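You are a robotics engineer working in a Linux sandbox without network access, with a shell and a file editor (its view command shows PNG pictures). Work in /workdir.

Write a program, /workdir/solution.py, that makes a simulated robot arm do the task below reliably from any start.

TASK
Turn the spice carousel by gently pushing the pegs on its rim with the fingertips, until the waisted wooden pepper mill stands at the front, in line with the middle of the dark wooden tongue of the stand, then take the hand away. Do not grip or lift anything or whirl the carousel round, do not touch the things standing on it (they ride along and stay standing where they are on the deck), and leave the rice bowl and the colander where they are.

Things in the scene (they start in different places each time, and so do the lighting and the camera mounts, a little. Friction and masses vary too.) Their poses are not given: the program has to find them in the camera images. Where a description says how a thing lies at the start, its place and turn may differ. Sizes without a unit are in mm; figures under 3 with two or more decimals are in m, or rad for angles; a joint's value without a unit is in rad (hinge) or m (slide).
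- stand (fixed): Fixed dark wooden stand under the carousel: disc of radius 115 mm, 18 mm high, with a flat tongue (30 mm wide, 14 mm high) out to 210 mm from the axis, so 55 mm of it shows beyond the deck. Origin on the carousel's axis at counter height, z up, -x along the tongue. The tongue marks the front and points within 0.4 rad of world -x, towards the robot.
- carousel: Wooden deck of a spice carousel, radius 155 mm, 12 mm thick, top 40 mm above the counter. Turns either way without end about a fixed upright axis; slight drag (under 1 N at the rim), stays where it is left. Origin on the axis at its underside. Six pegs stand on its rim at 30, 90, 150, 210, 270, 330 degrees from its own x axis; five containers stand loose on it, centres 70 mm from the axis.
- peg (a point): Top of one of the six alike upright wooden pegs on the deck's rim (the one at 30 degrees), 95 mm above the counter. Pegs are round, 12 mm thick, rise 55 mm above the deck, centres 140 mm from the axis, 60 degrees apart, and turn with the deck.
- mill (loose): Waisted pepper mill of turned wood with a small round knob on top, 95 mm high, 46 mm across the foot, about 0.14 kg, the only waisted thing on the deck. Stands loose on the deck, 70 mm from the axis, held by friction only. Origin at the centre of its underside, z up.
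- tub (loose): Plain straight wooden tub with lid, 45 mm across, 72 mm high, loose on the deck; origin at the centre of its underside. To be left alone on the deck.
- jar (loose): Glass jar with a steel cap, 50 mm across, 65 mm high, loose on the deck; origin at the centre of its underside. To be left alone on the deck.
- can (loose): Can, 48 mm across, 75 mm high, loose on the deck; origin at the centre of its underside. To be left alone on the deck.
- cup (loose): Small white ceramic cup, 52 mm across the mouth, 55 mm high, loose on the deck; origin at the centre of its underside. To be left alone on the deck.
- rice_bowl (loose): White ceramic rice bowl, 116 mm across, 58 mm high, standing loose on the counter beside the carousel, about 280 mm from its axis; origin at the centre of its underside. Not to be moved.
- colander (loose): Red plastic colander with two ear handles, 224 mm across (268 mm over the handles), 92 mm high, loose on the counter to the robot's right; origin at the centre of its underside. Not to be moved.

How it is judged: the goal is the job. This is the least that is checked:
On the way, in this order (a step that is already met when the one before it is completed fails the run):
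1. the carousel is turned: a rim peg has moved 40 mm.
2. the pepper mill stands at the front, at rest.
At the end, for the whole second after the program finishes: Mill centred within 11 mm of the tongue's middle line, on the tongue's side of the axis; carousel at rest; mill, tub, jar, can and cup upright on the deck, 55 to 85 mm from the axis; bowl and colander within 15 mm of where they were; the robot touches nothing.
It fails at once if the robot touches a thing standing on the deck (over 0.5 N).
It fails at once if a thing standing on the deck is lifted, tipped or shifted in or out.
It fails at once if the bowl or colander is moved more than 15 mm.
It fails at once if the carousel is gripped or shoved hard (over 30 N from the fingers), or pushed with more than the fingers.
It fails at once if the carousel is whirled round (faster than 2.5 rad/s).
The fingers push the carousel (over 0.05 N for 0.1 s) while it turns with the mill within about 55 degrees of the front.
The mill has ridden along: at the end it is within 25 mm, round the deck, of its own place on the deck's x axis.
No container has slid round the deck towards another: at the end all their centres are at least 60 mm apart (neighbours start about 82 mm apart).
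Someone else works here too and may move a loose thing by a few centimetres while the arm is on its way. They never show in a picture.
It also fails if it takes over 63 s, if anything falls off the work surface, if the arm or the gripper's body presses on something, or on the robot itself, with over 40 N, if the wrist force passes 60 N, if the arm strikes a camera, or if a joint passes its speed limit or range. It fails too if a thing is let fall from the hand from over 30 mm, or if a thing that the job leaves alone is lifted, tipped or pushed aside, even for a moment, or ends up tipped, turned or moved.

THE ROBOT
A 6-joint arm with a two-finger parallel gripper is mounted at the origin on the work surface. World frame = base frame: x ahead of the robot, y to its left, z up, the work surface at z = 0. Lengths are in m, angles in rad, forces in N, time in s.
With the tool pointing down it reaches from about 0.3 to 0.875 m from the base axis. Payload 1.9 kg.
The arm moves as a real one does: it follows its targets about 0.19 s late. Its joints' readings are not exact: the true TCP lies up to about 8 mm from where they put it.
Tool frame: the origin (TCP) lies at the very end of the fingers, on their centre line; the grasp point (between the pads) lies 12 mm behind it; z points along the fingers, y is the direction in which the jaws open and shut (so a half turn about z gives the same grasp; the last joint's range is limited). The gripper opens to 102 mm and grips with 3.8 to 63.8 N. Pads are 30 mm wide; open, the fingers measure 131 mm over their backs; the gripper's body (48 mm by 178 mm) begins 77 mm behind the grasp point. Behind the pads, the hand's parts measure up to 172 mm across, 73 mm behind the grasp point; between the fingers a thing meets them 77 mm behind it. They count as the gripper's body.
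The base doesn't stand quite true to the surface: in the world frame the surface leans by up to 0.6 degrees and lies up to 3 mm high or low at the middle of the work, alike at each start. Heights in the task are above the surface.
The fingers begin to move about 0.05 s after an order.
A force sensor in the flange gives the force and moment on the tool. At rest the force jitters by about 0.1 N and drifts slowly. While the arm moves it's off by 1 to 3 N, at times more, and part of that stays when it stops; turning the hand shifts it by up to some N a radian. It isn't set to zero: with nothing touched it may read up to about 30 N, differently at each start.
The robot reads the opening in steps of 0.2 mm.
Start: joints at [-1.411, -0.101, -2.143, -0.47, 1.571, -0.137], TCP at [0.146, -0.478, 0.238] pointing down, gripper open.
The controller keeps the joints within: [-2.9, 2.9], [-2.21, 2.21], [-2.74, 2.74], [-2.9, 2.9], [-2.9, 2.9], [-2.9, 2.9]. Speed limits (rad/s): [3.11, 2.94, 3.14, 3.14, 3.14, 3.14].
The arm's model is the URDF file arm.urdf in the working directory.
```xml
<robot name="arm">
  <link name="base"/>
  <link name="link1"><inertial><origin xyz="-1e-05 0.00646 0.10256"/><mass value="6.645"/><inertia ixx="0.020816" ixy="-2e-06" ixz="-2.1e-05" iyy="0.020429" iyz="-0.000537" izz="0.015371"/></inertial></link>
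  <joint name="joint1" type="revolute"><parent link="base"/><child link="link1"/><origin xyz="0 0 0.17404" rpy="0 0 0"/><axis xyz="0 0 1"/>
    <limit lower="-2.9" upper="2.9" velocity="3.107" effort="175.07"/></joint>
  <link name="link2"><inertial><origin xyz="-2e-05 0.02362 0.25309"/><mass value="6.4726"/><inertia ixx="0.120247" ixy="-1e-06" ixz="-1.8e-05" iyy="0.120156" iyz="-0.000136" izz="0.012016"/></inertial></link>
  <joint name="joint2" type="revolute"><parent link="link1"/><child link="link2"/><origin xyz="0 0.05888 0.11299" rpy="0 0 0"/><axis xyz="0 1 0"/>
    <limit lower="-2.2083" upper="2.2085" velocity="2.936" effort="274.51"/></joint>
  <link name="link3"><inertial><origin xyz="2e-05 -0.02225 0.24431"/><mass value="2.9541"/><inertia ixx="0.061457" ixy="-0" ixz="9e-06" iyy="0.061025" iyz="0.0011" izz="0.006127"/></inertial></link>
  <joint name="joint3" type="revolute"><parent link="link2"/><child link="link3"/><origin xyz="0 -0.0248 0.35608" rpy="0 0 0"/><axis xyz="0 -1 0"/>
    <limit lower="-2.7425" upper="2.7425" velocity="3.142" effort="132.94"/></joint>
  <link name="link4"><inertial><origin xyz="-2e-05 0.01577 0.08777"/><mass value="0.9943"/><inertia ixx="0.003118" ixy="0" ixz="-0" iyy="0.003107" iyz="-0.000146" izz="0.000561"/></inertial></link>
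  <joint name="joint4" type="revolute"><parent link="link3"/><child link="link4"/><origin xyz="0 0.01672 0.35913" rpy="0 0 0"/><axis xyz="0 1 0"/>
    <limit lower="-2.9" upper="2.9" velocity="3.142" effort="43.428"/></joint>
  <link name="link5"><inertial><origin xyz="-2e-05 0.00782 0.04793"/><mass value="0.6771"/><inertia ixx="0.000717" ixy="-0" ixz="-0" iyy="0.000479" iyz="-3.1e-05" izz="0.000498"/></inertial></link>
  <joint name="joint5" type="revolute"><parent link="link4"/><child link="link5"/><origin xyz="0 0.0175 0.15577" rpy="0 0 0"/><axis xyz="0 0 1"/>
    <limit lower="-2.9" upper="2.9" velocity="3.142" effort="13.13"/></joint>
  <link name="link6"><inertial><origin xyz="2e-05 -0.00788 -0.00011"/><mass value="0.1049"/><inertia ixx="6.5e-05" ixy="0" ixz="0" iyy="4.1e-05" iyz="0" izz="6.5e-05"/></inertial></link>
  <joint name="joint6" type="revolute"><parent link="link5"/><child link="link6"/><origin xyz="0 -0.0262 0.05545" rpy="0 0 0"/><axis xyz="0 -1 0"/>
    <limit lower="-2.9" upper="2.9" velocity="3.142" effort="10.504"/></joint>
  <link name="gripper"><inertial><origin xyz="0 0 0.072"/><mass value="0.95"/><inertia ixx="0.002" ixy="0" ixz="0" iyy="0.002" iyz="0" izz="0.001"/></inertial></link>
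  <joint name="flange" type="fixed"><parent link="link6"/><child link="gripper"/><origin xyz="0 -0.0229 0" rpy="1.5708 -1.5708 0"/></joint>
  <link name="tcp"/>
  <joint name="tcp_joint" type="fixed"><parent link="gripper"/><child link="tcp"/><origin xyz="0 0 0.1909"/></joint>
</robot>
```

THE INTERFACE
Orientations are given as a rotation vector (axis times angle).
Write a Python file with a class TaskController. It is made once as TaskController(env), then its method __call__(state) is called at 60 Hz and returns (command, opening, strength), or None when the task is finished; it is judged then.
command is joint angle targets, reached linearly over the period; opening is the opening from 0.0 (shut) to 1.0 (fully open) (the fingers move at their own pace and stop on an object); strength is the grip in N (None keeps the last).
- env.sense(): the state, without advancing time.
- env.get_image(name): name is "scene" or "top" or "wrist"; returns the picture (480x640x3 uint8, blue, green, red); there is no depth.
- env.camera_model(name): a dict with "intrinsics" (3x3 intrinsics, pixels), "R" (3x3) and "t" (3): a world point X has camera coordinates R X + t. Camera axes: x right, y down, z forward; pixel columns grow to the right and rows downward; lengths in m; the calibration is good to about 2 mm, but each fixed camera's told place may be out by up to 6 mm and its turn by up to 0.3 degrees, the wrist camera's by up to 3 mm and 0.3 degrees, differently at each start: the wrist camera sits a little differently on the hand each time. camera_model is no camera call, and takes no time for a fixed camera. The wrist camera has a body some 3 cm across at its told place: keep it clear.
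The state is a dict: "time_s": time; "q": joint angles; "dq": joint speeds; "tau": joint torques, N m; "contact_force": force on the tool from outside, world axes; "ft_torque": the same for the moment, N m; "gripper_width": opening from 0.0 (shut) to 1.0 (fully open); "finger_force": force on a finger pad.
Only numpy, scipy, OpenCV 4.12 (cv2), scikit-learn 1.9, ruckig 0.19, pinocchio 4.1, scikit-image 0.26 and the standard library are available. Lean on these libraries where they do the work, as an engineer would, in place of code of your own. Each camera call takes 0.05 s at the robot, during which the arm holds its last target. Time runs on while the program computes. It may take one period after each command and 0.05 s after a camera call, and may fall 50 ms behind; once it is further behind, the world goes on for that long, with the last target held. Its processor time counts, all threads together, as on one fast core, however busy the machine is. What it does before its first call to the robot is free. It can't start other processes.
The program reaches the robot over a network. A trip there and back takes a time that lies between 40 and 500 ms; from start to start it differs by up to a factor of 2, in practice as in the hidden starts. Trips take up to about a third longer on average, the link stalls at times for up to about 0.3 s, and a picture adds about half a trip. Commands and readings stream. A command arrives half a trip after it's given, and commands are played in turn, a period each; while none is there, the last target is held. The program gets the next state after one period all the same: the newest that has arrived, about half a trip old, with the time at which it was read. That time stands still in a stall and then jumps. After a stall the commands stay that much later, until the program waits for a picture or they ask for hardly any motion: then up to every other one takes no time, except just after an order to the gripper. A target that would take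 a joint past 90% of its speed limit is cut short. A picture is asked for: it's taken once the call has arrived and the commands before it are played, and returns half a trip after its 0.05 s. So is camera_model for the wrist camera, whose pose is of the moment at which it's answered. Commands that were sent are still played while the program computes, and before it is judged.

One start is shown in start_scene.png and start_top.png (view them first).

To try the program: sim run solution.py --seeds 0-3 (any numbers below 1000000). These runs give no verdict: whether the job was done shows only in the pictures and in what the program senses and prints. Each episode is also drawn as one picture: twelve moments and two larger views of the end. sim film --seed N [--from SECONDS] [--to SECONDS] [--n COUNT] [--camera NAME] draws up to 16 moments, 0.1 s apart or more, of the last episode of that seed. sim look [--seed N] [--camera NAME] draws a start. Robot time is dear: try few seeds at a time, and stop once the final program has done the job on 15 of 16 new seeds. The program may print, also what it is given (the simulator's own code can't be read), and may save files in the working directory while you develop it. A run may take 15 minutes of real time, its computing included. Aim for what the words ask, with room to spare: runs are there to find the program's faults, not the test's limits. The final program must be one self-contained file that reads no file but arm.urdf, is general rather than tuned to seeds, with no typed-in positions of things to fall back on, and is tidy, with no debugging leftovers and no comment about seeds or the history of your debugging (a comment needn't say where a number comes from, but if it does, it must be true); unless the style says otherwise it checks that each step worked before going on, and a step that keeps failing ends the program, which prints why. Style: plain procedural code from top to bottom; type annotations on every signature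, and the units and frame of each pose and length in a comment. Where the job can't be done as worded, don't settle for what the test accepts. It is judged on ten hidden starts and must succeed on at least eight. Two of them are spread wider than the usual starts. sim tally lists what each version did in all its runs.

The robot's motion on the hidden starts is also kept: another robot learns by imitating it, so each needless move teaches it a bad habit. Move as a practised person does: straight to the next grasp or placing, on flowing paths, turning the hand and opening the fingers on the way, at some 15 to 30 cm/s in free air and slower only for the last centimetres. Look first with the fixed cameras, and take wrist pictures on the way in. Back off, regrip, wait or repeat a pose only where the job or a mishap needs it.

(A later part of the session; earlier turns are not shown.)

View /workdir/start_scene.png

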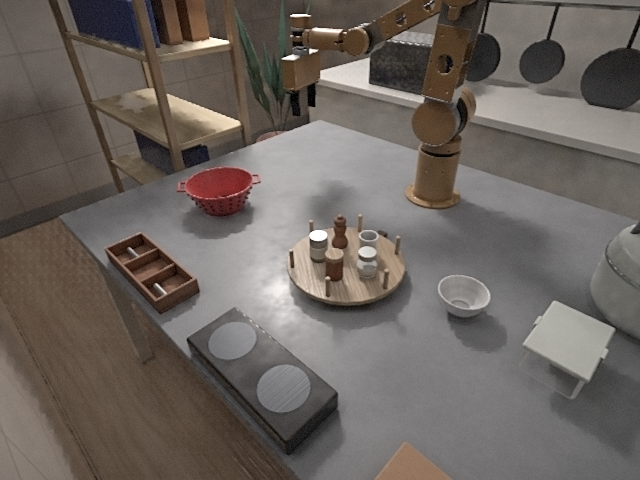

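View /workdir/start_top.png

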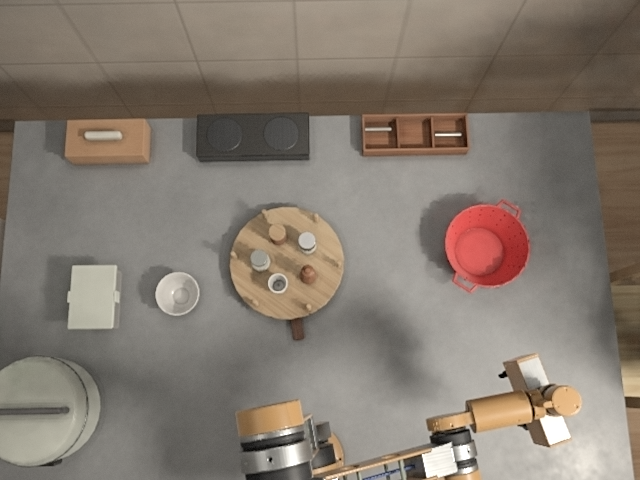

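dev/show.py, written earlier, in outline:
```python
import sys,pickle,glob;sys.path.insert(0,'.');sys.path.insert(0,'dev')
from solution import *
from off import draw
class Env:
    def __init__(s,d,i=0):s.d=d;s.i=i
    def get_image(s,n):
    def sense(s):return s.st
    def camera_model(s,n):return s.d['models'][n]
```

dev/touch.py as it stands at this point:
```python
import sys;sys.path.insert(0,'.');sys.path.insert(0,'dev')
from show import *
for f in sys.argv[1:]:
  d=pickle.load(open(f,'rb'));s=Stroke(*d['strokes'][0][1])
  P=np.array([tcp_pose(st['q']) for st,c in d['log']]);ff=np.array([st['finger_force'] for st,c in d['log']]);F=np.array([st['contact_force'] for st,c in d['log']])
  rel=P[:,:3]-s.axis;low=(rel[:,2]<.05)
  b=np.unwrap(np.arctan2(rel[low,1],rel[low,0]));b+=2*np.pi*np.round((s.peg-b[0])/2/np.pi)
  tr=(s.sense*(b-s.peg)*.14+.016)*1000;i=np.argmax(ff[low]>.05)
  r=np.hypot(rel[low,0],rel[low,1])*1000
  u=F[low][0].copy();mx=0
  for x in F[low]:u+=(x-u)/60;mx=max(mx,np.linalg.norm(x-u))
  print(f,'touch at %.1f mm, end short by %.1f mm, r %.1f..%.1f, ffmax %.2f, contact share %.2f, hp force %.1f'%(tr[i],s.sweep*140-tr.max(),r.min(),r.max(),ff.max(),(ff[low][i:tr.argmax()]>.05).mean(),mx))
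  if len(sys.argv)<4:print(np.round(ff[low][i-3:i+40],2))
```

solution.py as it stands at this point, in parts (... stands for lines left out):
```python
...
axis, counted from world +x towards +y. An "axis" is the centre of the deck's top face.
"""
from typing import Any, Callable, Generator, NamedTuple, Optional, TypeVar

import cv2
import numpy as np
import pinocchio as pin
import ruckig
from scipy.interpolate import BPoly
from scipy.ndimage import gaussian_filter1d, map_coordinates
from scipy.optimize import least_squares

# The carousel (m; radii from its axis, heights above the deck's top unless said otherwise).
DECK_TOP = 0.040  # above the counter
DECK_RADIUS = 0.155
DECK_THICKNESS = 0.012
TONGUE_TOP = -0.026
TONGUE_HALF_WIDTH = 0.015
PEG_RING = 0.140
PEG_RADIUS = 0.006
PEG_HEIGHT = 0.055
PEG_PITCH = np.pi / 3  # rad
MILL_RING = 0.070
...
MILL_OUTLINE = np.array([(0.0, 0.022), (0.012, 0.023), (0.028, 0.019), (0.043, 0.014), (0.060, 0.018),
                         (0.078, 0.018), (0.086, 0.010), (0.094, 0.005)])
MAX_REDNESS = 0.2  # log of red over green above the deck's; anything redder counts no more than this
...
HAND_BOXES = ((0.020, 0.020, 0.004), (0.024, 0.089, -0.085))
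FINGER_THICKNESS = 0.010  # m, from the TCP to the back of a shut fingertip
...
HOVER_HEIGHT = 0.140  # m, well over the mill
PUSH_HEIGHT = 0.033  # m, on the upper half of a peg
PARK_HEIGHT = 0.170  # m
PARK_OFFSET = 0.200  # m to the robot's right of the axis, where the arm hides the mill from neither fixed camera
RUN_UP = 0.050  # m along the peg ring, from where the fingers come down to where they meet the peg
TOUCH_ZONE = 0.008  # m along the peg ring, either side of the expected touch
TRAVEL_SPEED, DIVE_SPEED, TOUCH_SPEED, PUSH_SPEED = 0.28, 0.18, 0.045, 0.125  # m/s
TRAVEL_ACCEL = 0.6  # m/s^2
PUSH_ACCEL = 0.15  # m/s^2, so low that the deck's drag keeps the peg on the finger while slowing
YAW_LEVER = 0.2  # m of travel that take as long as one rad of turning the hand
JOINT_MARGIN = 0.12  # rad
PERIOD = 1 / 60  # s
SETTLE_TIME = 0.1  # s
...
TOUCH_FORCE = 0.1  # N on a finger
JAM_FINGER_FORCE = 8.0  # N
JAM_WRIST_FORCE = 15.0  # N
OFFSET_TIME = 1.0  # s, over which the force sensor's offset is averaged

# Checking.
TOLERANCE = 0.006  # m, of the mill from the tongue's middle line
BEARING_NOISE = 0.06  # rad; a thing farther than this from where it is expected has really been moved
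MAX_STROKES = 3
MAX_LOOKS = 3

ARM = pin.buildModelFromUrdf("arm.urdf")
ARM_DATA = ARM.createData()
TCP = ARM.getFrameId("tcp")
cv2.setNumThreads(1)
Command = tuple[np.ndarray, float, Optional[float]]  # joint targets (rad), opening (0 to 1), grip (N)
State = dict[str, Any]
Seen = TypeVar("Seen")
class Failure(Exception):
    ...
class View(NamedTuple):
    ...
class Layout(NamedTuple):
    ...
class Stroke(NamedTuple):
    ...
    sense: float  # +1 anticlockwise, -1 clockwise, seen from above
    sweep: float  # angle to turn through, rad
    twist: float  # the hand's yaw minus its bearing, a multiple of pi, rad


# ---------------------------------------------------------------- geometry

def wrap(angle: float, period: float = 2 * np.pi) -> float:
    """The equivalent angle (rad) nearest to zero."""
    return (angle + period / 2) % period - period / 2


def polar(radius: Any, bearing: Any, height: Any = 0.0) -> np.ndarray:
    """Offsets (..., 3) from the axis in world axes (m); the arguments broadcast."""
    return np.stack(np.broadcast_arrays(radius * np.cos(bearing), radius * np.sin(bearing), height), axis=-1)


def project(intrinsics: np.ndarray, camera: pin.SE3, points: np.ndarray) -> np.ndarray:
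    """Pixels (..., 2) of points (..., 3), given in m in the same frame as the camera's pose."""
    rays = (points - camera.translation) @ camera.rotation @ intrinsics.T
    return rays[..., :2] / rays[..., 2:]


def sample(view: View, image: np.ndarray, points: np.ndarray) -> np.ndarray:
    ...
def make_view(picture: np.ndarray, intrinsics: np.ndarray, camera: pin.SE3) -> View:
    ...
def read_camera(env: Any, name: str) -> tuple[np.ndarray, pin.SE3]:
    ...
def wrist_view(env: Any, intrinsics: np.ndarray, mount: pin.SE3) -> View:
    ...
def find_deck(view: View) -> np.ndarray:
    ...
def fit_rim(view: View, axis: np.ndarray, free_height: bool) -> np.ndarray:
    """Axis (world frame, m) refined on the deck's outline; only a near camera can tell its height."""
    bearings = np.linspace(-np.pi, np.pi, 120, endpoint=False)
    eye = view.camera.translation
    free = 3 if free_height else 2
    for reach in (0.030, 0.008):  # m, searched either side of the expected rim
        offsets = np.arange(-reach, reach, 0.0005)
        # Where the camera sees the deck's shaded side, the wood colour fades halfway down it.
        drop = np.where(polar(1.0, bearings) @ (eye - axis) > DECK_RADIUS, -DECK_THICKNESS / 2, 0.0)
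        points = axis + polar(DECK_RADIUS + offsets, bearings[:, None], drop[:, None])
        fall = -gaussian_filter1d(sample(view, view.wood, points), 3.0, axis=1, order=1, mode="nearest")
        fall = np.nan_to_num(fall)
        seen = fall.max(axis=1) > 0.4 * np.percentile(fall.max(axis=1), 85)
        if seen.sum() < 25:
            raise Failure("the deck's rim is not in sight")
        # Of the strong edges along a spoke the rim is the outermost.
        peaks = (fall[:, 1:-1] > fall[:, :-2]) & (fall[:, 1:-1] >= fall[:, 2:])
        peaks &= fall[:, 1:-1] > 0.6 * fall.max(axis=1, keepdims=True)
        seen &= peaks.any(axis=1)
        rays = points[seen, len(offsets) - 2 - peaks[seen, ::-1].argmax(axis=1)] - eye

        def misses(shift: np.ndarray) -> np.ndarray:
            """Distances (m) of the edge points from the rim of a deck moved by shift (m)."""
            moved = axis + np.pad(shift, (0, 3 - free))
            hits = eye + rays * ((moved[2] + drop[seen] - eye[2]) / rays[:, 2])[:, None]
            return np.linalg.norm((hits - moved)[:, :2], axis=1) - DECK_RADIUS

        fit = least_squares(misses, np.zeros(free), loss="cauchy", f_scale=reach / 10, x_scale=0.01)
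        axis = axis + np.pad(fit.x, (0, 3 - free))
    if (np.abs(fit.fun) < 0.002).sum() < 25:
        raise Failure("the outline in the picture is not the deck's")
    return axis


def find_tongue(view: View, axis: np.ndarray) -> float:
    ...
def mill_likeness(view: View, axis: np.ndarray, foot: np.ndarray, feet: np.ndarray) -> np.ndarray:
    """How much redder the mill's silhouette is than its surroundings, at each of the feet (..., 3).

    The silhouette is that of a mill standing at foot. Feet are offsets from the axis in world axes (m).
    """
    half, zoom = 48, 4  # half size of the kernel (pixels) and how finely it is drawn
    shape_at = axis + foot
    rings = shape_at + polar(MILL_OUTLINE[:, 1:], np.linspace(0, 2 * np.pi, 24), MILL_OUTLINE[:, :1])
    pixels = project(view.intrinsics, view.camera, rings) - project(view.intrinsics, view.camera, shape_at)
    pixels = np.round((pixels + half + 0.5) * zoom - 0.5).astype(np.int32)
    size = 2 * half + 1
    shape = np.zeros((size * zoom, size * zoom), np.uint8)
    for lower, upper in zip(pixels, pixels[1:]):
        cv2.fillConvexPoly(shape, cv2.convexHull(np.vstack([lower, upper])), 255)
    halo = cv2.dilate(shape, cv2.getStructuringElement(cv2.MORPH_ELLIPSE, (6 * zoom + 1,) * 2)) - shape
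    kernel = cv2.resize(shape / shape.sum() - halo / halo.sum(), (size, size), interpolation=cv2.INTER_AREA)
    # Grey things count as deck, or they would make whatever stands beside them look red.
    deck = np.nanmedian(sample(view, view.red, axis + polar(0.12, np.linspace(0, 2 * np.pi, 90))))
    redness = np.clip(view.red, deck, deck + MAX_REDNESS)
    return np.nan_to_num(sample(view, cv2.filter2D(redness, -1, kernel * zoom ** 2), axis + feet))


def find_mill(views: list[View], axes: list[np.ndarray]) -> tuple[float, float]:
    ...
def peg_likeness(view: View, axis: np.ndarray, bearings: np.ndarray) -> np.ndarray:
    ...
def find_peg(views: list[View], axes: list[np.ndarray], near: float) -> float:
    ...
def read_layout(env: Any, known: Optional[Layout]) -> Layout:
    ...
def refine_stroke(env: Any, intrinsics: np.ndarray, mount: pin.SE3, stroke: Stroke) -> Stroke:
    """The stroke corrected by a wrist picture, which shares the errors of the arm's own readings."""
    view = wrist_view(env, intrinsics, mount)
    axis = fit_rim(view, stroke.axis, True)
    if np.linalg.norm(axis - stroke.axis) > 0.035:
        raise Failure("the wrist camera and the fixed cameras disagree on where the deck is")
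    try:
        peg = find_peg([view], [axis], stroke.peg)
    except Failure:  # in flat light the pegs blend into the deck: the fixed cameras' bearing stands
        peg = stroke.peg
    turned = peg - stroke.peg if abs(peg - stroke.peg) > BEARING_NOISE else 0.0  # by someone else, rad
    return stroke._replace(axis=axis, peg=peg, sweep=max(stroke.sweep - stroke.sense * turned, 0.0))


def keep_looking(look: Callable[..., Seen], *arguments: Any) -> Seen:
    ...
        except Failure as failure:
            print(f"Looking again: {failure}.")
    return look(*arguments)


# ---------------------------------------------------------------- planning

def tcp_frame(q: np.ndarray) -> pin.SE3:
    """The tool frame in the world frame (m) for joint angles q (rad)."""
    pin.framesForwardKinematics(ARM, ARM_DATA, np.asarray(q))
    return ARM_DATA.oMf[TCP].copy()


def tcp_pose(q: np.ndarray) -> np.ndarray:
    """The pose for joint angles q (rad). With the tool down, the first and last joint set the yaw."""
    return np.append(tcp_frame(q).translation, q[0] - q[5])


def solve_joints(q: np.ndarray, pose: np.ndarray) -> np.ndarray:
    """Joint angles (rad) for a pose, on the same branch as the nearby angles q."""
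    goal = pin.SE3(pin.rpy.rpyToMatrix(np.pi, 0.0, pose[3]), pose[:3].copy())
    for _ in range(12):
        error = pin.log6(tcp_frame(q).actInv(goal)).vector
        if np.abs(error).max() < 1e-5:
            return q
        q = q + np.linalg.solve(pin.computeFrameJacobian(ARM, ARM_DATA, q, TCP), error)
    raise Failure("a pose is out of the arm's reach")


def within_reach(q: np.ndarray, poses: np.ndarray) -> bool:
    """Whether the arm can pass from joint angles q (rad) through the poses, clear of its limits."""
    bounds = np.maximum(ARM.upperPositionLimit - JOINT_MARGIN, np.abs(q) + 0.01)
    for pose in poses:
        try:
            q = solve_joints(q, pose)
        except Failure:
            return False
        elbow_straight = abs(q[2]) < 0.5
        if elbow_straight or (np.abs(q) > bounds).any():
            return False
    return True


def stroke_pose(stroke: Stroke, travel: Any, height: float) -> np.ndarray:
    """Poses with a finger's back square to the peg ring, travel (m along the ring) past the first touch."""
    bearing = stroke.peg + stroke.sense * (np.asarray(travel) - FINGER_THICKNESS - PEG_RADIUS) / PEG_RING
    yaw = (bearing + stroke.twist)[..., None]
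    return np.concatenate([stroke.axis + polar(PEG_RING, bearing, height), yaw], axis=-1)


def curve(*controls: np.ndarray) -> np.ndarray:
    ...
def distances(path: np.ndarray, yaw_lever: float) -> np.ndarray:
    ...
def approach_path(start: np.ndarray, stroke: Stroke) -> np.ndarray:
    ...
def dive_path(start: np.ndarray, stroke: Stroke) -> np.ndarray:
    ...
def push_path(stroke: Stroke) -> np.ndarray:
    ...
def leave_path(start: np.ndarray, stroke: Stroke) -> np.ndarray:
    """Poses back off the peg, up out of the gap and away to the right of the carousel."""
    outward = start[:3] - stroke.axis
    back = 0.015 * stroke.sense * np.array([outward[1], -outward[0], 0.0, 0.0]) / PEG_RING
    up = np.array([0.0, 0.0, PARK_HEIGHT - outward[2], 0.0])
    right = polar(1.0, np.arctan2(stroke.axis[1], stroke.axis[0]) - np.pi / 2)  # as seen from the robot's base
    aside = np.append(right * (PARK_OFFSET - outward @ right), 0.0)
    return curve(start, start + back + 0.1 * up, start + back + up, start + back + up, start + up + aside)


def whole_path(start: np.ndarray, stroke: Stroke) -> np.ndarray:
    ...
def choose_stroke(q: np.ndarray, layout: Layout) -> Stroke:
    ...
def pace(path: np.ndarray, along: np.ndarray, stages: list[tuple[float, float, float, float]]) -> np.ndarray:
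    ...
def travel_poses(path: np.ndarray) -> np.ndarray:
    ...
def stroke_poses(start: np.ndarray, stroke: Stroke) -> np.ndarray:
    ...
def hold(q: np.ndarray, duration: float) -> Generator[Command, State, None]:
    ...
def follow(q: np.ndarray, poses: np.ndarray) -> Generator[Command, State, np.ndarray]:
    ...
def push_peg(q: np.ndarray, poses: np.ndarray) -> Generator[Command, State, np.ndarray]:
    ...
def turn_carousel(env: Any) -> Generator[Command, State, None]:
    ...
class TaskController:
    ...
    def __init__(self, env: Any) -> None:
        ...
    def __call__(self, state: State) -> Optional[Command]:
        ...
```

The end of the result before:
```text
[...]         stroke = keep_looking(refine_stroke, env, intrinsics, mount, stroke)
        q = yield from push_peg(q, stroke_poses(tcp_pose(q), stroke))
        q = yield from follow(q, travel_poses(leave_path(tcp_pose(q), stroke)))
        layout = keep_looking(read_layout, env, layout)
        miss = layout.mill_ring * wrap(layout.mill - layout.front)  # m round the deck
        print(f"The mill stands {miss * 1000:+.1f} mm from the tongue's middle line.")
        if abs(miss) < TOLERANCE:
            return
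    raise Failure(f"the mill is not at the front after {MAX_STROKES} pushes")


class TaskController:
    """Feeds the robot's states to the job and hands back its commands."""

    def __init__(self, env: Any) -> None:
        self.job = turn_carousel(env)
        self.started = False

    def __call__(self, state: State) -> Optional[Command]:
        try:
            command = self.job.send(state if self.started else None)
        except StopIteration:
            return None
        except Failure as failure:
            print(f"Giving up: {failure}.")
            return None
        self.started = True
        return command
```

```bash
cd /workdir; python3 dev/margins.py runs/r_00[6-8].pkl; cat > dev/show3.py <<'E'
import sys;sys.path.insert(0,'.');sys.path.insert(0,'dev')
from show import *
T=[]
for f in sys.argv[1:]:
    d=pickle.load(open(f,'rb'));e=Env(d)
    K,cam=read_camera(e,'wrist');mount=tcp_frame(d['log'][0][0]['q']).actInv(cam)
    v=wrist_view(e,K,mount);o=e.im.copy();o[np.isnan(v.red)]//=2
    s=Stroke(*d['strokes'][0][1])
    def P(p,col):
        for u in project(K,v.camera,p).reshape(-1,2): cv2.circle(o,tuple(np.round(u).astype(int)),1,col,-1)
    P(s.axis+polar(.155,np.linspace(0,6.28,90)),(0,255,0));P(s.axis+polar(.14,s.peg+np.arange(6)*PEG_PITCH,np.array([[0],[.055]])),(255,0,0))
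    b=s.peg+np.linspace(-.5,.5,240)*PEG_PITCH;sc=peg_likeness(v,s.axis,b)
    cv2.polylines(o,[np.c_[np.arange(240)*2+80,475-sc*400].astype(np.int32)],False,(255,255,255));T.append(o)
T+=[T[0]*0]*(-len(T)%3)
cv2.imwrite('pics/a.png',np.vstack([np.hstack(T[i:i+3]) for i in range(0,len(T),3)]))
E
python3 dev/show3.py runs/r_00[6-8].pkl
```

View /workdir/pics/a.png

```text
r_006 mill 0.106 x2.03 (top x2.55 scene x1.68) off -0.0 peg med 2.81 rival 2.01 (0.0)  tongue 0.13 [0.6203 0.1425]
   wrist peg med 3.30 rival 2.58 (0.0) twist 180
   end mill 0.087 x1.76 (top x4.66 scene x0.93) off -0.0 peg med 3.09 rival 1.92 (0.0)
r_007 mill 0.078 x2.39 (top x4.20 scene x1.60) off -0.0 peg med 2.61 rival 1.80 (0.0)  tongue 0.13 [0.5433 0.027 ]
   wrist peg med 2.74 rival 1.67 (0.0) twist 0
   end mill 0.067 x2.16 (top x5.90 scene x1.11) off -0.0 peg med 2.98 rival 1.87 (0.0)
r_008 mill 0.065 x2.76 (top x4.19 scene x1.74) off -0.0 peg med 3.34 rival 2.31 (0.0)  tongue 0.10 [0.6292 0.1052]
   wrist peg med 3.87 rival 2.69 (0.0) twist 0
   end mill 0.065 x2.80 (top x3.96 scene x1.84) off -0.0 peg med 3.05 rival 2.24 (0.0)
```

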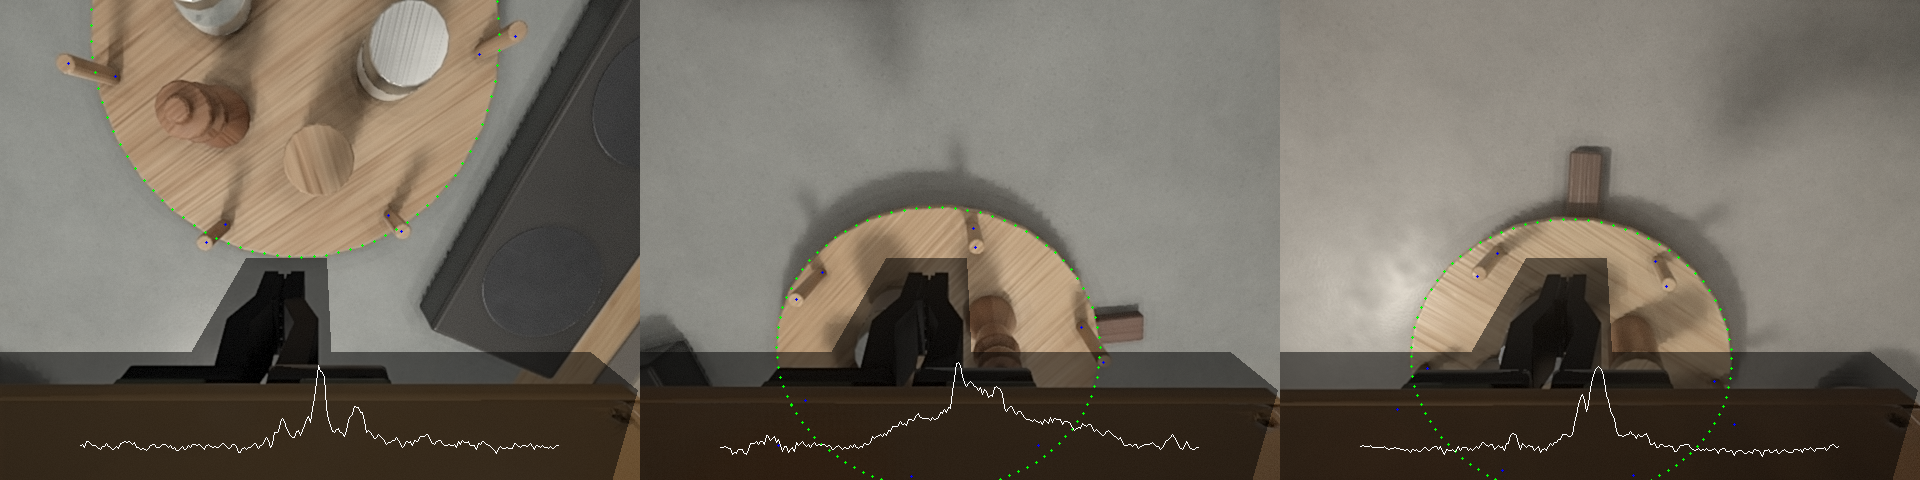

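```bash
cd /workdir; python3 - <<'E'
s=open('solution.py').read()
def rep(a,b):
    global s
    assert s.count(a)==1,a
    s=s.replace(a,b)
rep("def wrap(angle: float, period: float = 2 * np.pi) -> float:","def wrap(angle: float) -> float:")
rep("(angle + period / 2) % period - period / 2","(angle + np.pi) % (2 * np.pi) - np.pi")
rep("""    except Failure:  # in flat light the pegs blend into the deck: the fixed cameras' bearing stands
""","""    except Failure:
        print("The pegs blend into the deck in the wrist picture: going by the fixed cameras' bearing.")
""")
i=s.index("def tcp_frame(");j=s.index("def solve_joints(");blk=s[i:j];s=s[:i]+s[j:]
rep("def project(",blk+"def project(")
rep("def polar(radius: Any, bearing: Any, height: Any = 0.0)","def polar(radius: ArrayLike, bearing: ArrayLike, height: ArrayLike = 0.0)")
rep("travel: Any,","travel: ArrayLike,")
rep("import ruckig\n","import ruckig\nfrom numpy.typing import ArrayLike\n")
rep("the arguments broadcast.","radius, height (m) and bearing (rad) broadcast.")
rep("travel (m along the ring) past the first touch.\"\"\"","at a height (m) above the deck.\n\n    travel is the distance (m) along the ring past the place where the finger first touches the peg.\n    \"\"\"")
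rep("    bounds = np.maximum(ARM.upperPositionLimit - JOINT_MARGIN, np.abs(q) + 0.01)\n","    bounds = np.maximum(ARM.upperPositionLimit - JOINT_MARGIN, np.abs(q) + 0.01)  # rad, the same both ways\n")
rep("    for reach in (0.030, 0.008):","    for reach in (0.030, 0.008):") 
rep("    bearings = np.linspace(-np.pi, np.pi, 120, endpoint=False)\n    eye = view.camera.translation\n","    bearings = np.linspace(-np.pi, np.pi, 120, endpoint=False)\n    eye = view.camera.translation  # world frame, m\n")
rep("    outward = start[:3] - stroke.axis\n","    outward = start[:3] - stroke.axis  # this and the offsets below are in world axes, m\n")
rep("    shape_at = axis + foot\n","    shape_at = axis + foot  # world frame, m\n")
rep("    if np.linalg.norm(axis - stroke.axis) > 0.035:","    if np.linalg.norm(axis - stroke.axis) > MAX_DISAGREEMENT:")
rep("MAX_STROKES = 3","MAX_DISAGREEMENT = 0.035  # m, between the wrist camera and the fixed cameras on where the axis is\nMAX_STROKES = 3")
open('solution.py','w').write(s)
E
awk 'length>120' solution.py; python3 dev/plan.py | head -1; sim run solution.py --seeds 100-103; sim run solution.py --seeds 104-107
```

```text
fail 0 cols: pass jmargin jspeed inner_z d_pushed d_other vmax amax T back outward dmin
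seed 100: ran (9.48 s, 0.21 s of it while the program computed)
  peaks (forces smoothed over 0.04 s; joint_speed as a share of its limit): {'wrist_N': 1.69, 'joint_speed': 0.26}
  printed:
    The mill stands +0.4 mm from the tongue's middle line.
seed 101: ran (12.23 s, 0.3 s of it while the program computed)
  peaks (forces smoothed over 0.04 s; joint_speed as a share of its limit): {'wrist_N': 1.73, 'joint_speed': 0.24}
  printed:
    The mill stands +4.5 mm from the tongue's middle line.
seed 102: ran (12.44 s, 0.22 s of it while the program computed)
  peaks (forces smoothed over 0.04 s; joint_speed as a share of its limit): {'wrist_N': 1.56, 'joint_speed': 0.38}
  printed:
    The mill stands +2.2 mm from the tongue's middle line.
seed 103: ran (11.22 s, 0.29 s of it while the program computed)
  peaks (forces smoothed over 0.04 s; joint_speed as a share of its limit): {'wrist_N': 1.59, 'joint_speed': 0.54}
  printed:
    The mill stands +1.1 mm from the tongue's middle line.
seed 100 drawn, picture: /workdir/pics/film_25_100.png
seed 101 drawn, picture: /workdir/pics/film_25_101.png
seed 102 drawn, picture: /workdir/pics/film_25_102.png
seed 103 drawn, picture: /workdir/pics/film_25_103.png
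4 run
seed 104: ran (12.62 s, 0.28 s of it while the program computed)
  peaks (forces smoothed over 0.04 s; joint_speed as a share of its limit): {'wrist_N': 1.84, 'joint_speed': 0.28}
  printed:
    The mill stands +5.3 mm from the tongue's middle line.
seed 105: ran (13.33 s, 0.28 s of it while the program computed)
  peaks (forces smoothed over 0.04 s; joint_speed as a share of its limit): {'wrist_N': 1.63, 'joint_speed': 0.32}
  printed:
    The mill stands +0.0 mm from the tongue's middle line.
seed 106: ran (11.06 s, 0.33 s of it while the program computed)
  peaks (forces smoothed over 0.04 s; joint_speed as a share of its limit): {'wrist_N': 1.47, 'joint_speed': 0.28}
  printed:
    The mill stands +0.2 mm from the tongue's middle line.
seed 107: ran (9.94 s, 0.36 s of it while the program computed)
  peaks (forces smoothed over 0.04 s; joint_speed as a share of its limit): {'wrist_N': 1.48, 'joint_speed': 0.42}
  printed:
    The mill stands +2.3 mm from the tongue's middle line.
seed 104 drawn, picture: /workdir/pics/film_29_104.png
seed 105 drawn, picture: /workdir/pics/film_29_105.png
seed 106 drawn, picture: /workdir/pics/film_29_106.png
seed 107 drawn, picture: /workdir/pics/film_29_107.png
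4 run
```

```bash
cd /workdir; cat solution.py dev/wrap.py dev/truth.py > dev/logged.py; sim run dev/logged.py --seeds 101 | grep -v drawn;  sim run dev/logged.py --seeds 104 | grep -v drawn; python3 dev/touch.py runs/r_009.pkl runs/r_010.pkl runs/r_008.pkl; python3 dev/show2.py runs/r_009.pkl runs/r_010.pkl; python3 dev/margins.py runs/r_009.pkl runs/r_010.pkl
```

View /workdir/pics/a.png

```text
seed 101: ran (14.33 s, 0.28 s of it while the program computed)
  peaks (forces smoothed over 0.04 s; joint_speed as a share of its limit): {'wrist_N': 1.73, 'joint_speed': 0.37}
  printed:
    t 4.25 refine d_axis [ 2.2 -5.3  1.5] d_peg 2.0 sweep 142 sense -1 peg 58 twist 0
    The mill stands +4.2 mm from the tongue's middle line.
    saved 9
1 run
seed 104: ran (15.11 s, 0.27 s of it while the program computed)
  peaks (forces smoothed over 0.04 s; joint_speed as a share of its limit): {'wrist_N': 1.81, 'joint_speed': 0.28}
  printed:
    t 4.17 refine d_axis [12.8 -6.1  0.9] d_peg 2.0 sweep 155 sense -1 peg 111 twist 0
    The mill stands +5.3 mm from the tongue's middle line.
    saved 10
1 run
runs/r_009.pkl touch at 2.6 mm, end short by 0.5 mm, r 139.1..140.7, ffmax 1.36, contact share 1.00, hp force 5.7
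runs/r_010.pkl touch at 1.4 mm, end short by 0.6 mm, r 139.0..140.8, ffmax 1.74, contact share 1.00, hp force 4.6
runs/r_008.pkl touch at -4.0 mm, end short by 0.8 mm, r 137.7..141.6, ffmax 0.60, contact share 0.72, hp force 2.5
runs/r_009.pkl peg ratio 2.74
  wrist front-fixed front 0.2 deg; mid-gap off by 4.9 mm
runs/r_010.pkl peg ratio 2.31
  wrist front-fixed front -0.5 deg; mid-gap off by 4.9 mm
r_009 mill 0.091 x2.22 (top x6.23 scene x1.32) off -0.0 peg med 2.92 rival 2.04 (0.0)  tongue 0.17 [0.5356 0.019 ]
   wrist peg med 2.64 rival 1.57 (0.0) twist 0
   end mill 0.091 x2.30 (top x5.65 scene x1.35) off -0.0 peg med 2.71 rival 1.97 (0.0)
r_010 mill 0.131 x2.68 (top x9.02 scene x1.66) off 0.0 peg med 3.00 rival 2.29 (0.0)  tongue 0.16 [0.5517 0.1108]
   wrist peg med 2.22 rival 1.62 (0.0) twist 0
   end mill 0.098 x2.61 (top x3.86 scene x1.12) off -0.0 peg med 2.73 rival 1.66 (0.0)
```

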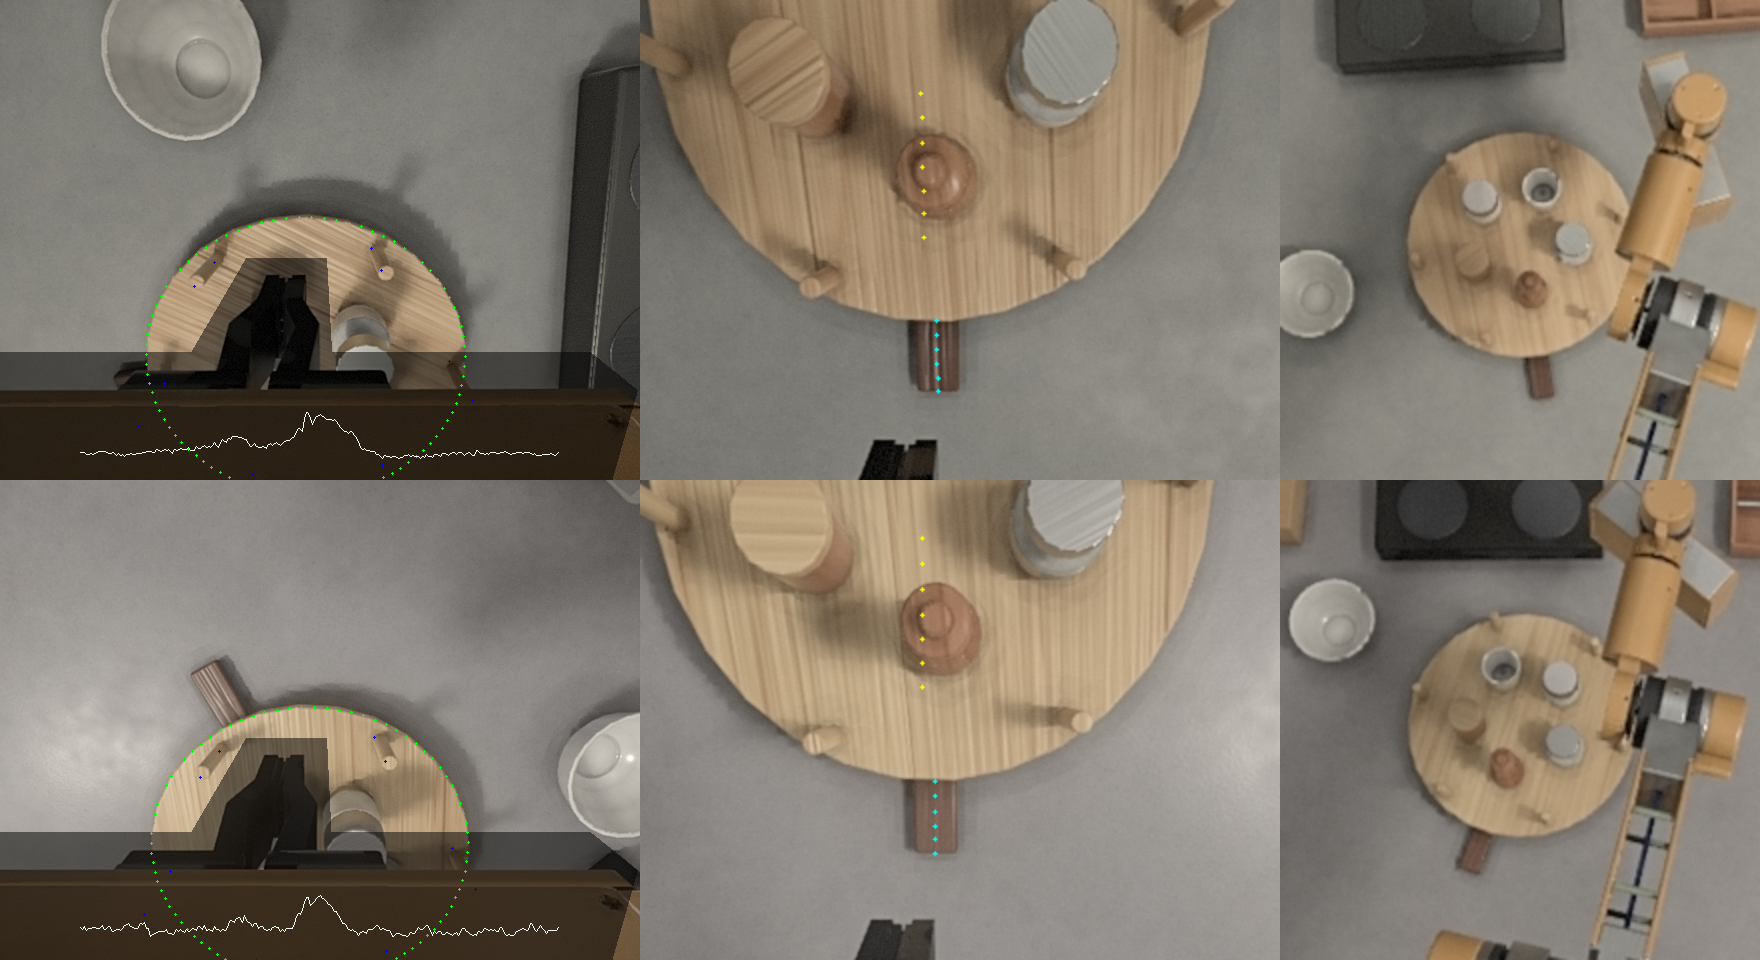

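```bash
cd /workdir; python3 - <<'E'
s=open('solution.py').read()
def rep(a,b):
    global s
    assert s.count(a)==1,a
    s=s.replace(a,b)
rep('''    turned = peg - stroke.peg if abs(peg - stroke.peg) > BEARING_NOISE else 0.0  # by someone else, rad
    return stroke._replace(axis=axis, peg=peg, sweep=max(stroke.sweep - stroke.sense * turned, 0.0))
''','''    # Wherever the peg is met, it has to end at the same bearing.
    sweep = max(stroke.sweep - stroke.sense * (peg - stroke.peg), 0.0)
    return stroke._replace(axis=axis, peg=peg, sweep=sweep)
''')
rep("# rad; a thing farther than this from where it is expected has really been moved","# rad; a mill seen farther than this from its own place on the deck has really been moved")
open('solution.py','w').write(s)
E
awk 'length>120' solution.py; sim run solution.py --seeds 104 | grep -v drawn; sim run solution.py --seeds 200-203; sim run solution.py --seeds 204-207
```

```text
seed 104: ran (12.66 s, 0.28 s of it while the program computed)
  peaks (forces smoothed over 0.04 s; joint_speed as a share of its limit): {'wrist_N': 1.83, 'joint_speed': 0.28}
  printed:
    The mill stands +2.8 mm from the tongue's middle line.
1 run
seed 200: ran (11.92 s, 0.28 s of it while the program computed)
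  peaks (forces smoothed over 0.04 s; joint_speed as a share of its limit): {'wrist_N': 1.56, 'joint_speed': 0.33}
  printed:
    The mill stands +2.0 mm from the tongue's middle line.
seed 201: ran (12.89 s, 0.27 s of it while the program computed)
  peaks (forces smoothed over 0.04 s; joint_speed as a share of its limit): {'wrist_N': 1.9, 'joint_speed': 0.3}
  printed:
    The mill stands -1.5 mm from the tongue's middle line.
seed 202: ran (10.12 s, 0.23 s of it while the program computed)
  peaks (forces smoothed over 0.04 s; joint_speed as a share of its limit): {'wrist_N': 1.51, 'joint_speed': 0.39}
  printed:
    The mill stands +0.8 mm from the tongue's middle line.
seed 203: ran (12.05 s, 0.33 s of it while the program computed)
  peaks (forces smoothed over 0.04 s; joint_speed as a share of its limit): {'wrist_N': 1.4, 'joint_speed': 0.37}
  printed:
    The mill stands +0.4 mm from the tongue's middle line.
seed 200 drawn, picture: /workdir/pics/film_36_200.png
seed 201 drawn, picture: /workdir/pics/film_36_201.png
seed 202 drawn, picture: /workdir/pics/film_36_202.png
seed 203 drawn, picture: /workdir/pics/film_36_203.png
4 run
seed 204: ran (11.77 s, 0.29 s of it while the program computed)
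  peaks (forces smoothed over 0.04 s; joint_speed as a share of its limit): {'wrist_N': 1.61, 'joint_speed': 0.28}
  printed:
    The mill stands +1.5 mm from the tongue's middle line.
seed 205: ran (10.21 s, 0.28 s of it while the program computed)
  peaks (forces smoothed over 0.04 s; joint_speed as a share of its limit): {'wrist_N': 1.45, 'joint_speed': 0.3}
  printed:
    The mill stands +2.2 mm from the tongue's middle line.
seed 206: ran (10.23 s, 0.28 s of it while the program computed)
  peaks (forces smoothed over 0.04 s; joint_speed as a share of its limit): {'wrist_N': 1.56, 'joint_speed': 0.28}
  printed:
    The mill stands +1.8 mm from the tongue's middle line.
seed 207: ran (11.73 s, 0.29 s of it while the program computed)
  peaks (forces smoothed over 0.04 s; joint_speed as a share of its limit): {'wrist_N': 1.45, 'joint_speed': 0.36}
  printed:
    The mill stands +0.9 mm from the tongue's middle line.
seed 204 drawn, picture: /workdir/pics/film_40_204.png
seed 205 drawn, picture: /workdir/pics/film_40_205.png
seed 206 drawn, picture: /workdir/pics/film_40_206.png
seed 207 drawn, picture: /workdir/pics/film_40_207.png
4 run
```

```bash
cd /workdir; sim run solution.py --seeds 208-211 | grep -v drawn; sim run solution.py --seeds 212-215 | grep -v drawn; python3 - <<'E'
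import cv2,glob,numpy as np
T=[]
for s in range(200,216):
    im=cv2.imread(glob.glob(f'pics/film_*_{s}.png')[0]);t=im[675:,600:]
    t=cv2.resize(t[90:340,110:430],None,fx=1.5,fy=1.5,interpolation=cv2.INTER_CUBIC);cv2.putText(t,str(s),(5,20),0,.7,(0,255,255),2);T.append(t)
cv2.imwrite('pics/a.png',np.vstack([np.hstack(T[i:i+4]) for i in range(0,16,4)]))
E
sim film --seed 201 --from 3.5 --to 11.5 --n 16
```

View /workdir/pics/a.png

```text
seed 208: ran (9.64 s, 0.3 s of it while the program computed)
  peaks (forces smoothed over 0.04 s; joint_speed as a share of its limit): {'wrist_N': 1.58, 'joint_speed': 0.49}
  printed:
    The mill stands +1.4 mm from the tongue's middle line.
seed 209: ran (10.95 s, 0.28 s of it while the program computed)
  peaks (forces smoothed over 0.04 s; joint_speed as a share of its limit): {'wrist_N': 1.59, 'joint_speed': 0.32}
  printed:
    The mill stands +2.7 mm from the tongue's middle line.
seed 210: ran (12.59 s, 0.28 s of it while the program computed)
  peaks (forces smoothed over 0.04 s; joint_speed as a share of its limit): {'wrist_N': 1.88, 'joint_speed': 0.25}
  printed:
    The mill stands +5.6 mm from the tongue's middle line.
seed 211: ran (11.8 s, 0.29 s of it while the program computed)
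  peaks (forces smoothed over 0.04 s; joint_speed as a share of its limit): {'wrist_N': 1.52, 'joint_speed': 0.53}
  printed:
    The mill stands -0.6 mm from the tongue's middle line.
4 run
seed 212: ran (16.46 s, 0.42 s of it while the program computed)
  peaks (forces smoothed over 0.04 s; joint_speed as a share of its limit): {'wrist_N': 1.69, 'joint_speed': 0.37}
  printed:
    The mill stands +6.7 mm from the tongue's middle line.
    The mill stands +0.9 mm from the tongue's middle line.
seed 213: ran (10.32 s, 0.29 s of it while the program computed)
  peaks (forces smoothed over 0.04 s; joint_speed as a share of its limit): {'wrist_N': 1.48, 'joint_speed': 0.3}
  printed:
    The mill stands +0.9 mm from the tongue's middle line.
seed 214: ran (9.58 s, 0.28 s of it while the program computed)
  peaks (forces smoothed over 0.04 s; joint_speed as a share of its limit): {'wrist_N': 1.42, 'joint_speed': 0.32}
  printed:
    The mill stands +0.8 mm from the tongue's middle line.
seed 215: ran (12.07 s, 0.29 s of it while the program computed)
  peaks (forces smoothed over 0.04 s; joint_speed as a share of its limit): {'wrist_N': 1.55, 'joint_speed': 0.42}
  printed:
    The mill stands -1.2 mm from the tongue's middle line.
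4 run
picture: /workdir/pics/part_0_201.png
```

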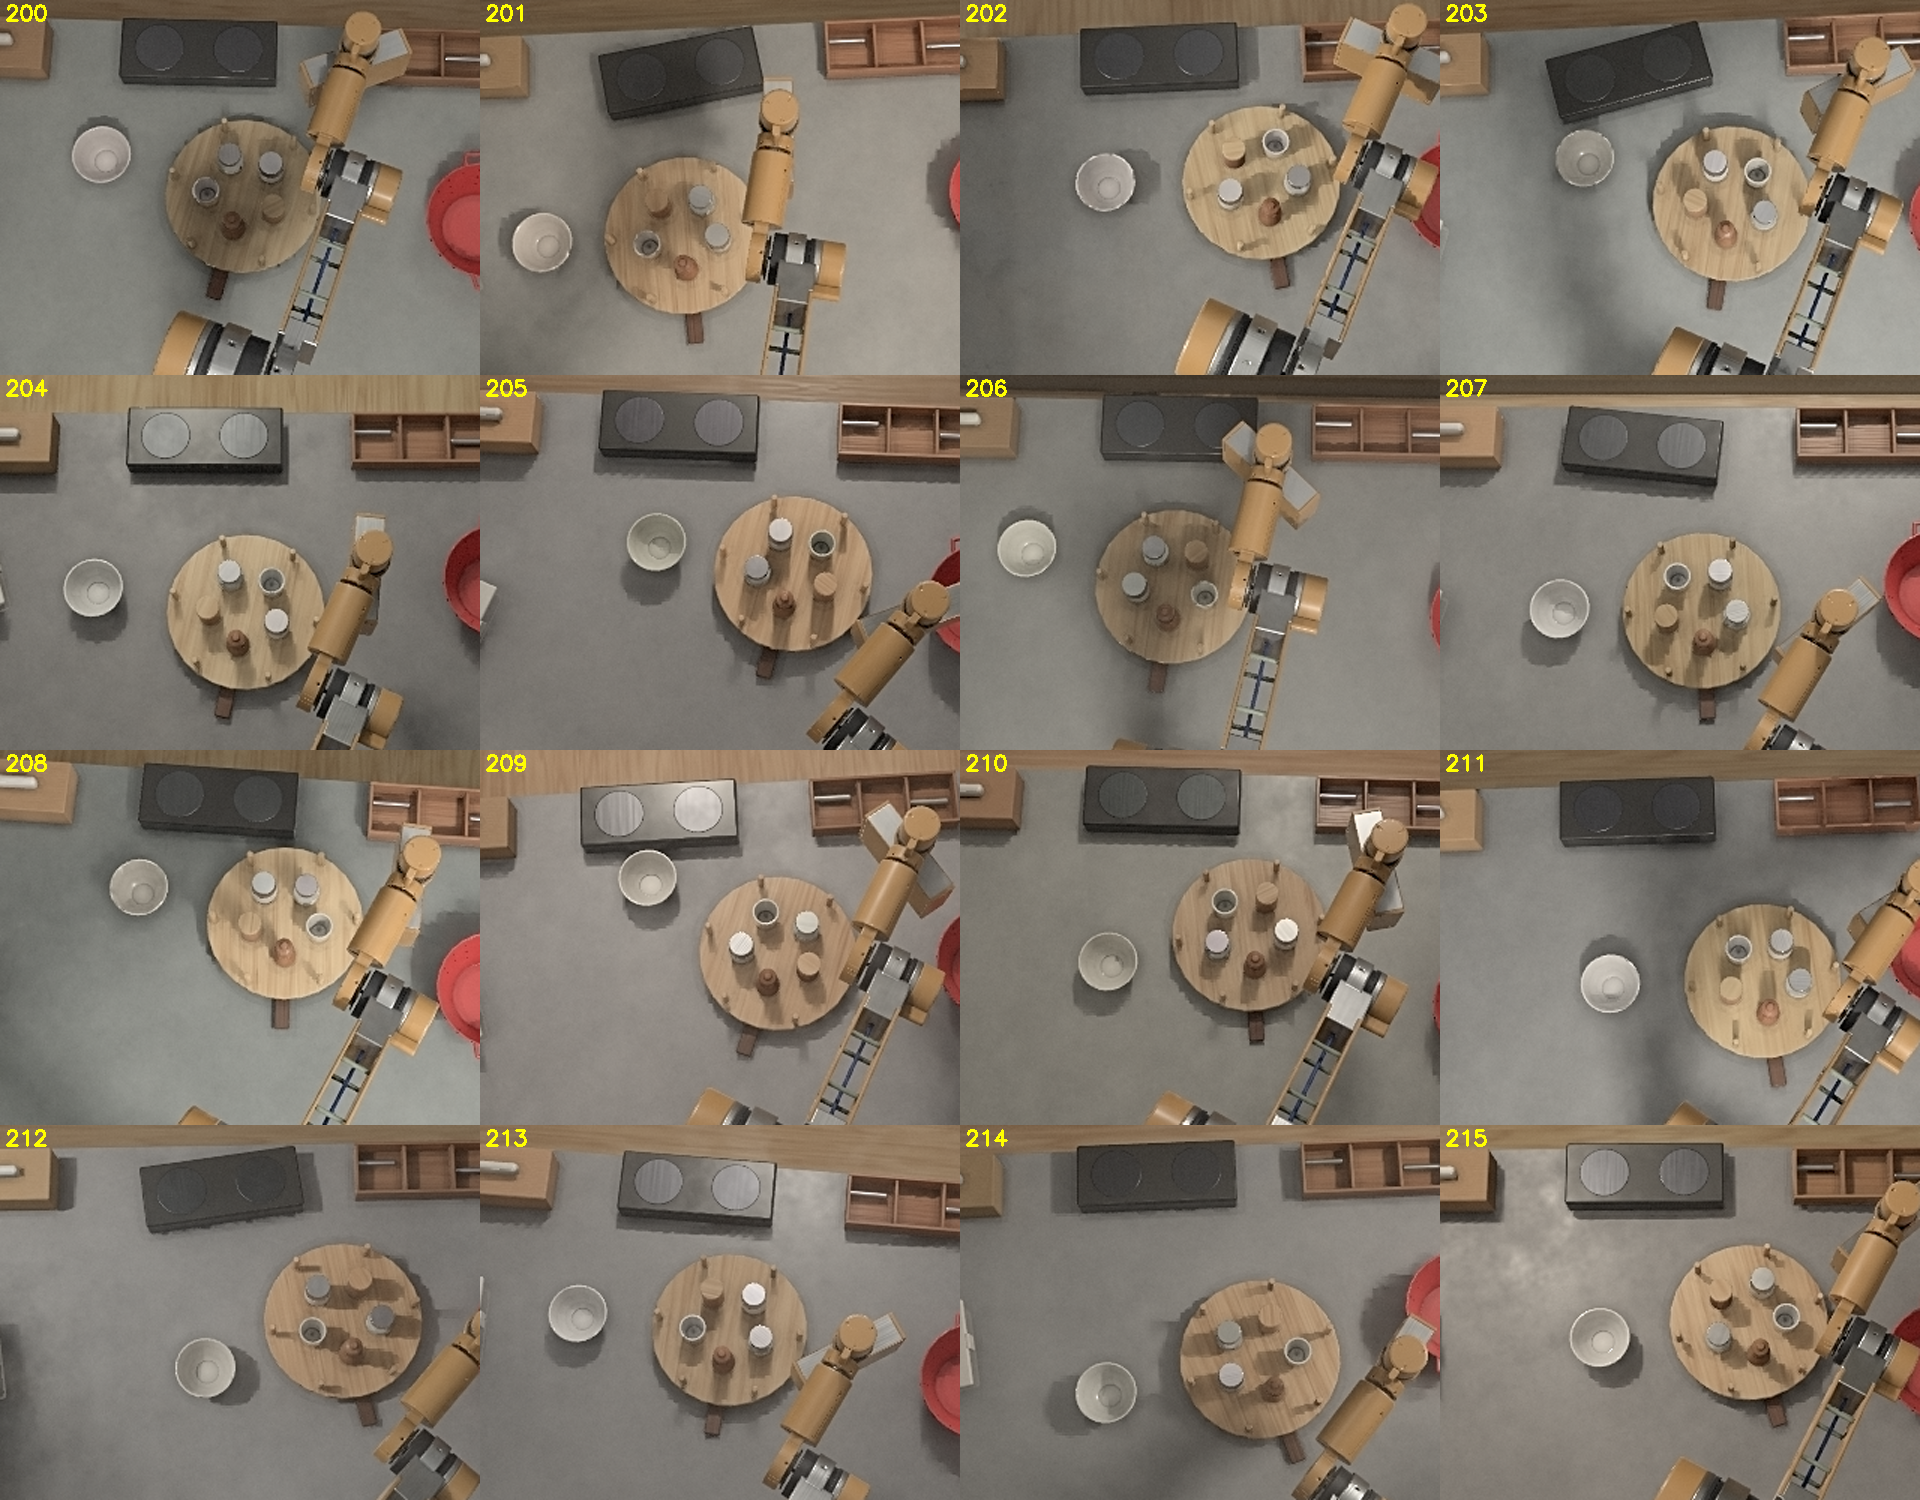

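View /workdir/pics/part_0_201.png

```bash
cd /workdir; sim tally; rm -rf __pycache__; grep -n -i "seed\|debug" solution.py; wc -l solution.py
```

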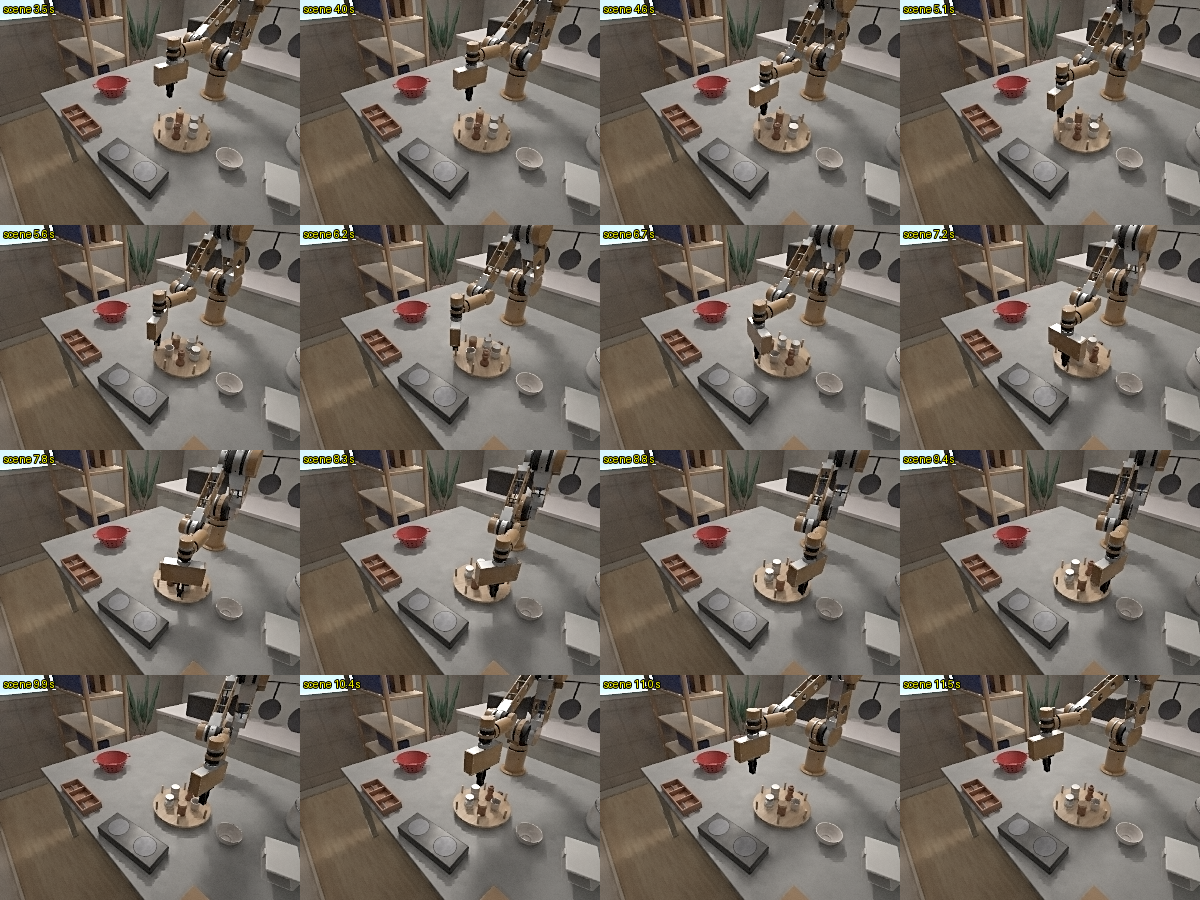

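```text
version 1, dev/collect.py: 12 runs, on seeds 0-11; peak wrist force 0 N, highest fall 0 mm, largest shift of a thing to be left alone 0 mm
version 2, dev/logged.py: 2 runs, on seeds 2-3; peak wrist force 2 N, highest fall 0 mm, largest shift of a thing to be left alone 0 mm
version 3, dev/logged.py: 4 runs, on seeds 4-7; peak wrist force 2 N, highest fall 0 mm, largest shift of a thing to be left alone 0 mm
version 4, dev/fault_over.py: 1 runs, on seeds 12; peak wrist force 2 N, highest fall 0 mm, largest shift of a thing to be left alone 0 mm
version 5, dev/fault_moved.py: 1 runs, on seeds 13; peak wrist force 1 N, highest fall 0 mm, largest shift of a thing to be left alone 0 mm
version 6, dev/fault_jam.py: 1 runs, on seeds 14; peak wrist force 2 N, highest fall 0 mm, largest shift of a thing to be left alone 0 mm
version 7, solution.py: 8 runs, on seeds 100-107; peak wrist force 2 N, highest fall 0 mm, largest shift of a thing to be left alone 0 mm
version 8, dev/logged.py: 2 runs, on seeds 101,104; peak wrist force 2 N, highest fall 0 mm, largest shift of a thing to be left alone 0 mm
version 9, solution.py as it stands: 17 runs, on seeds 104,200-215; peak wrist force 2 N, highest fall 0 mm, largest shift of a thing to be left alone 0 mm
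549 solution.py
```

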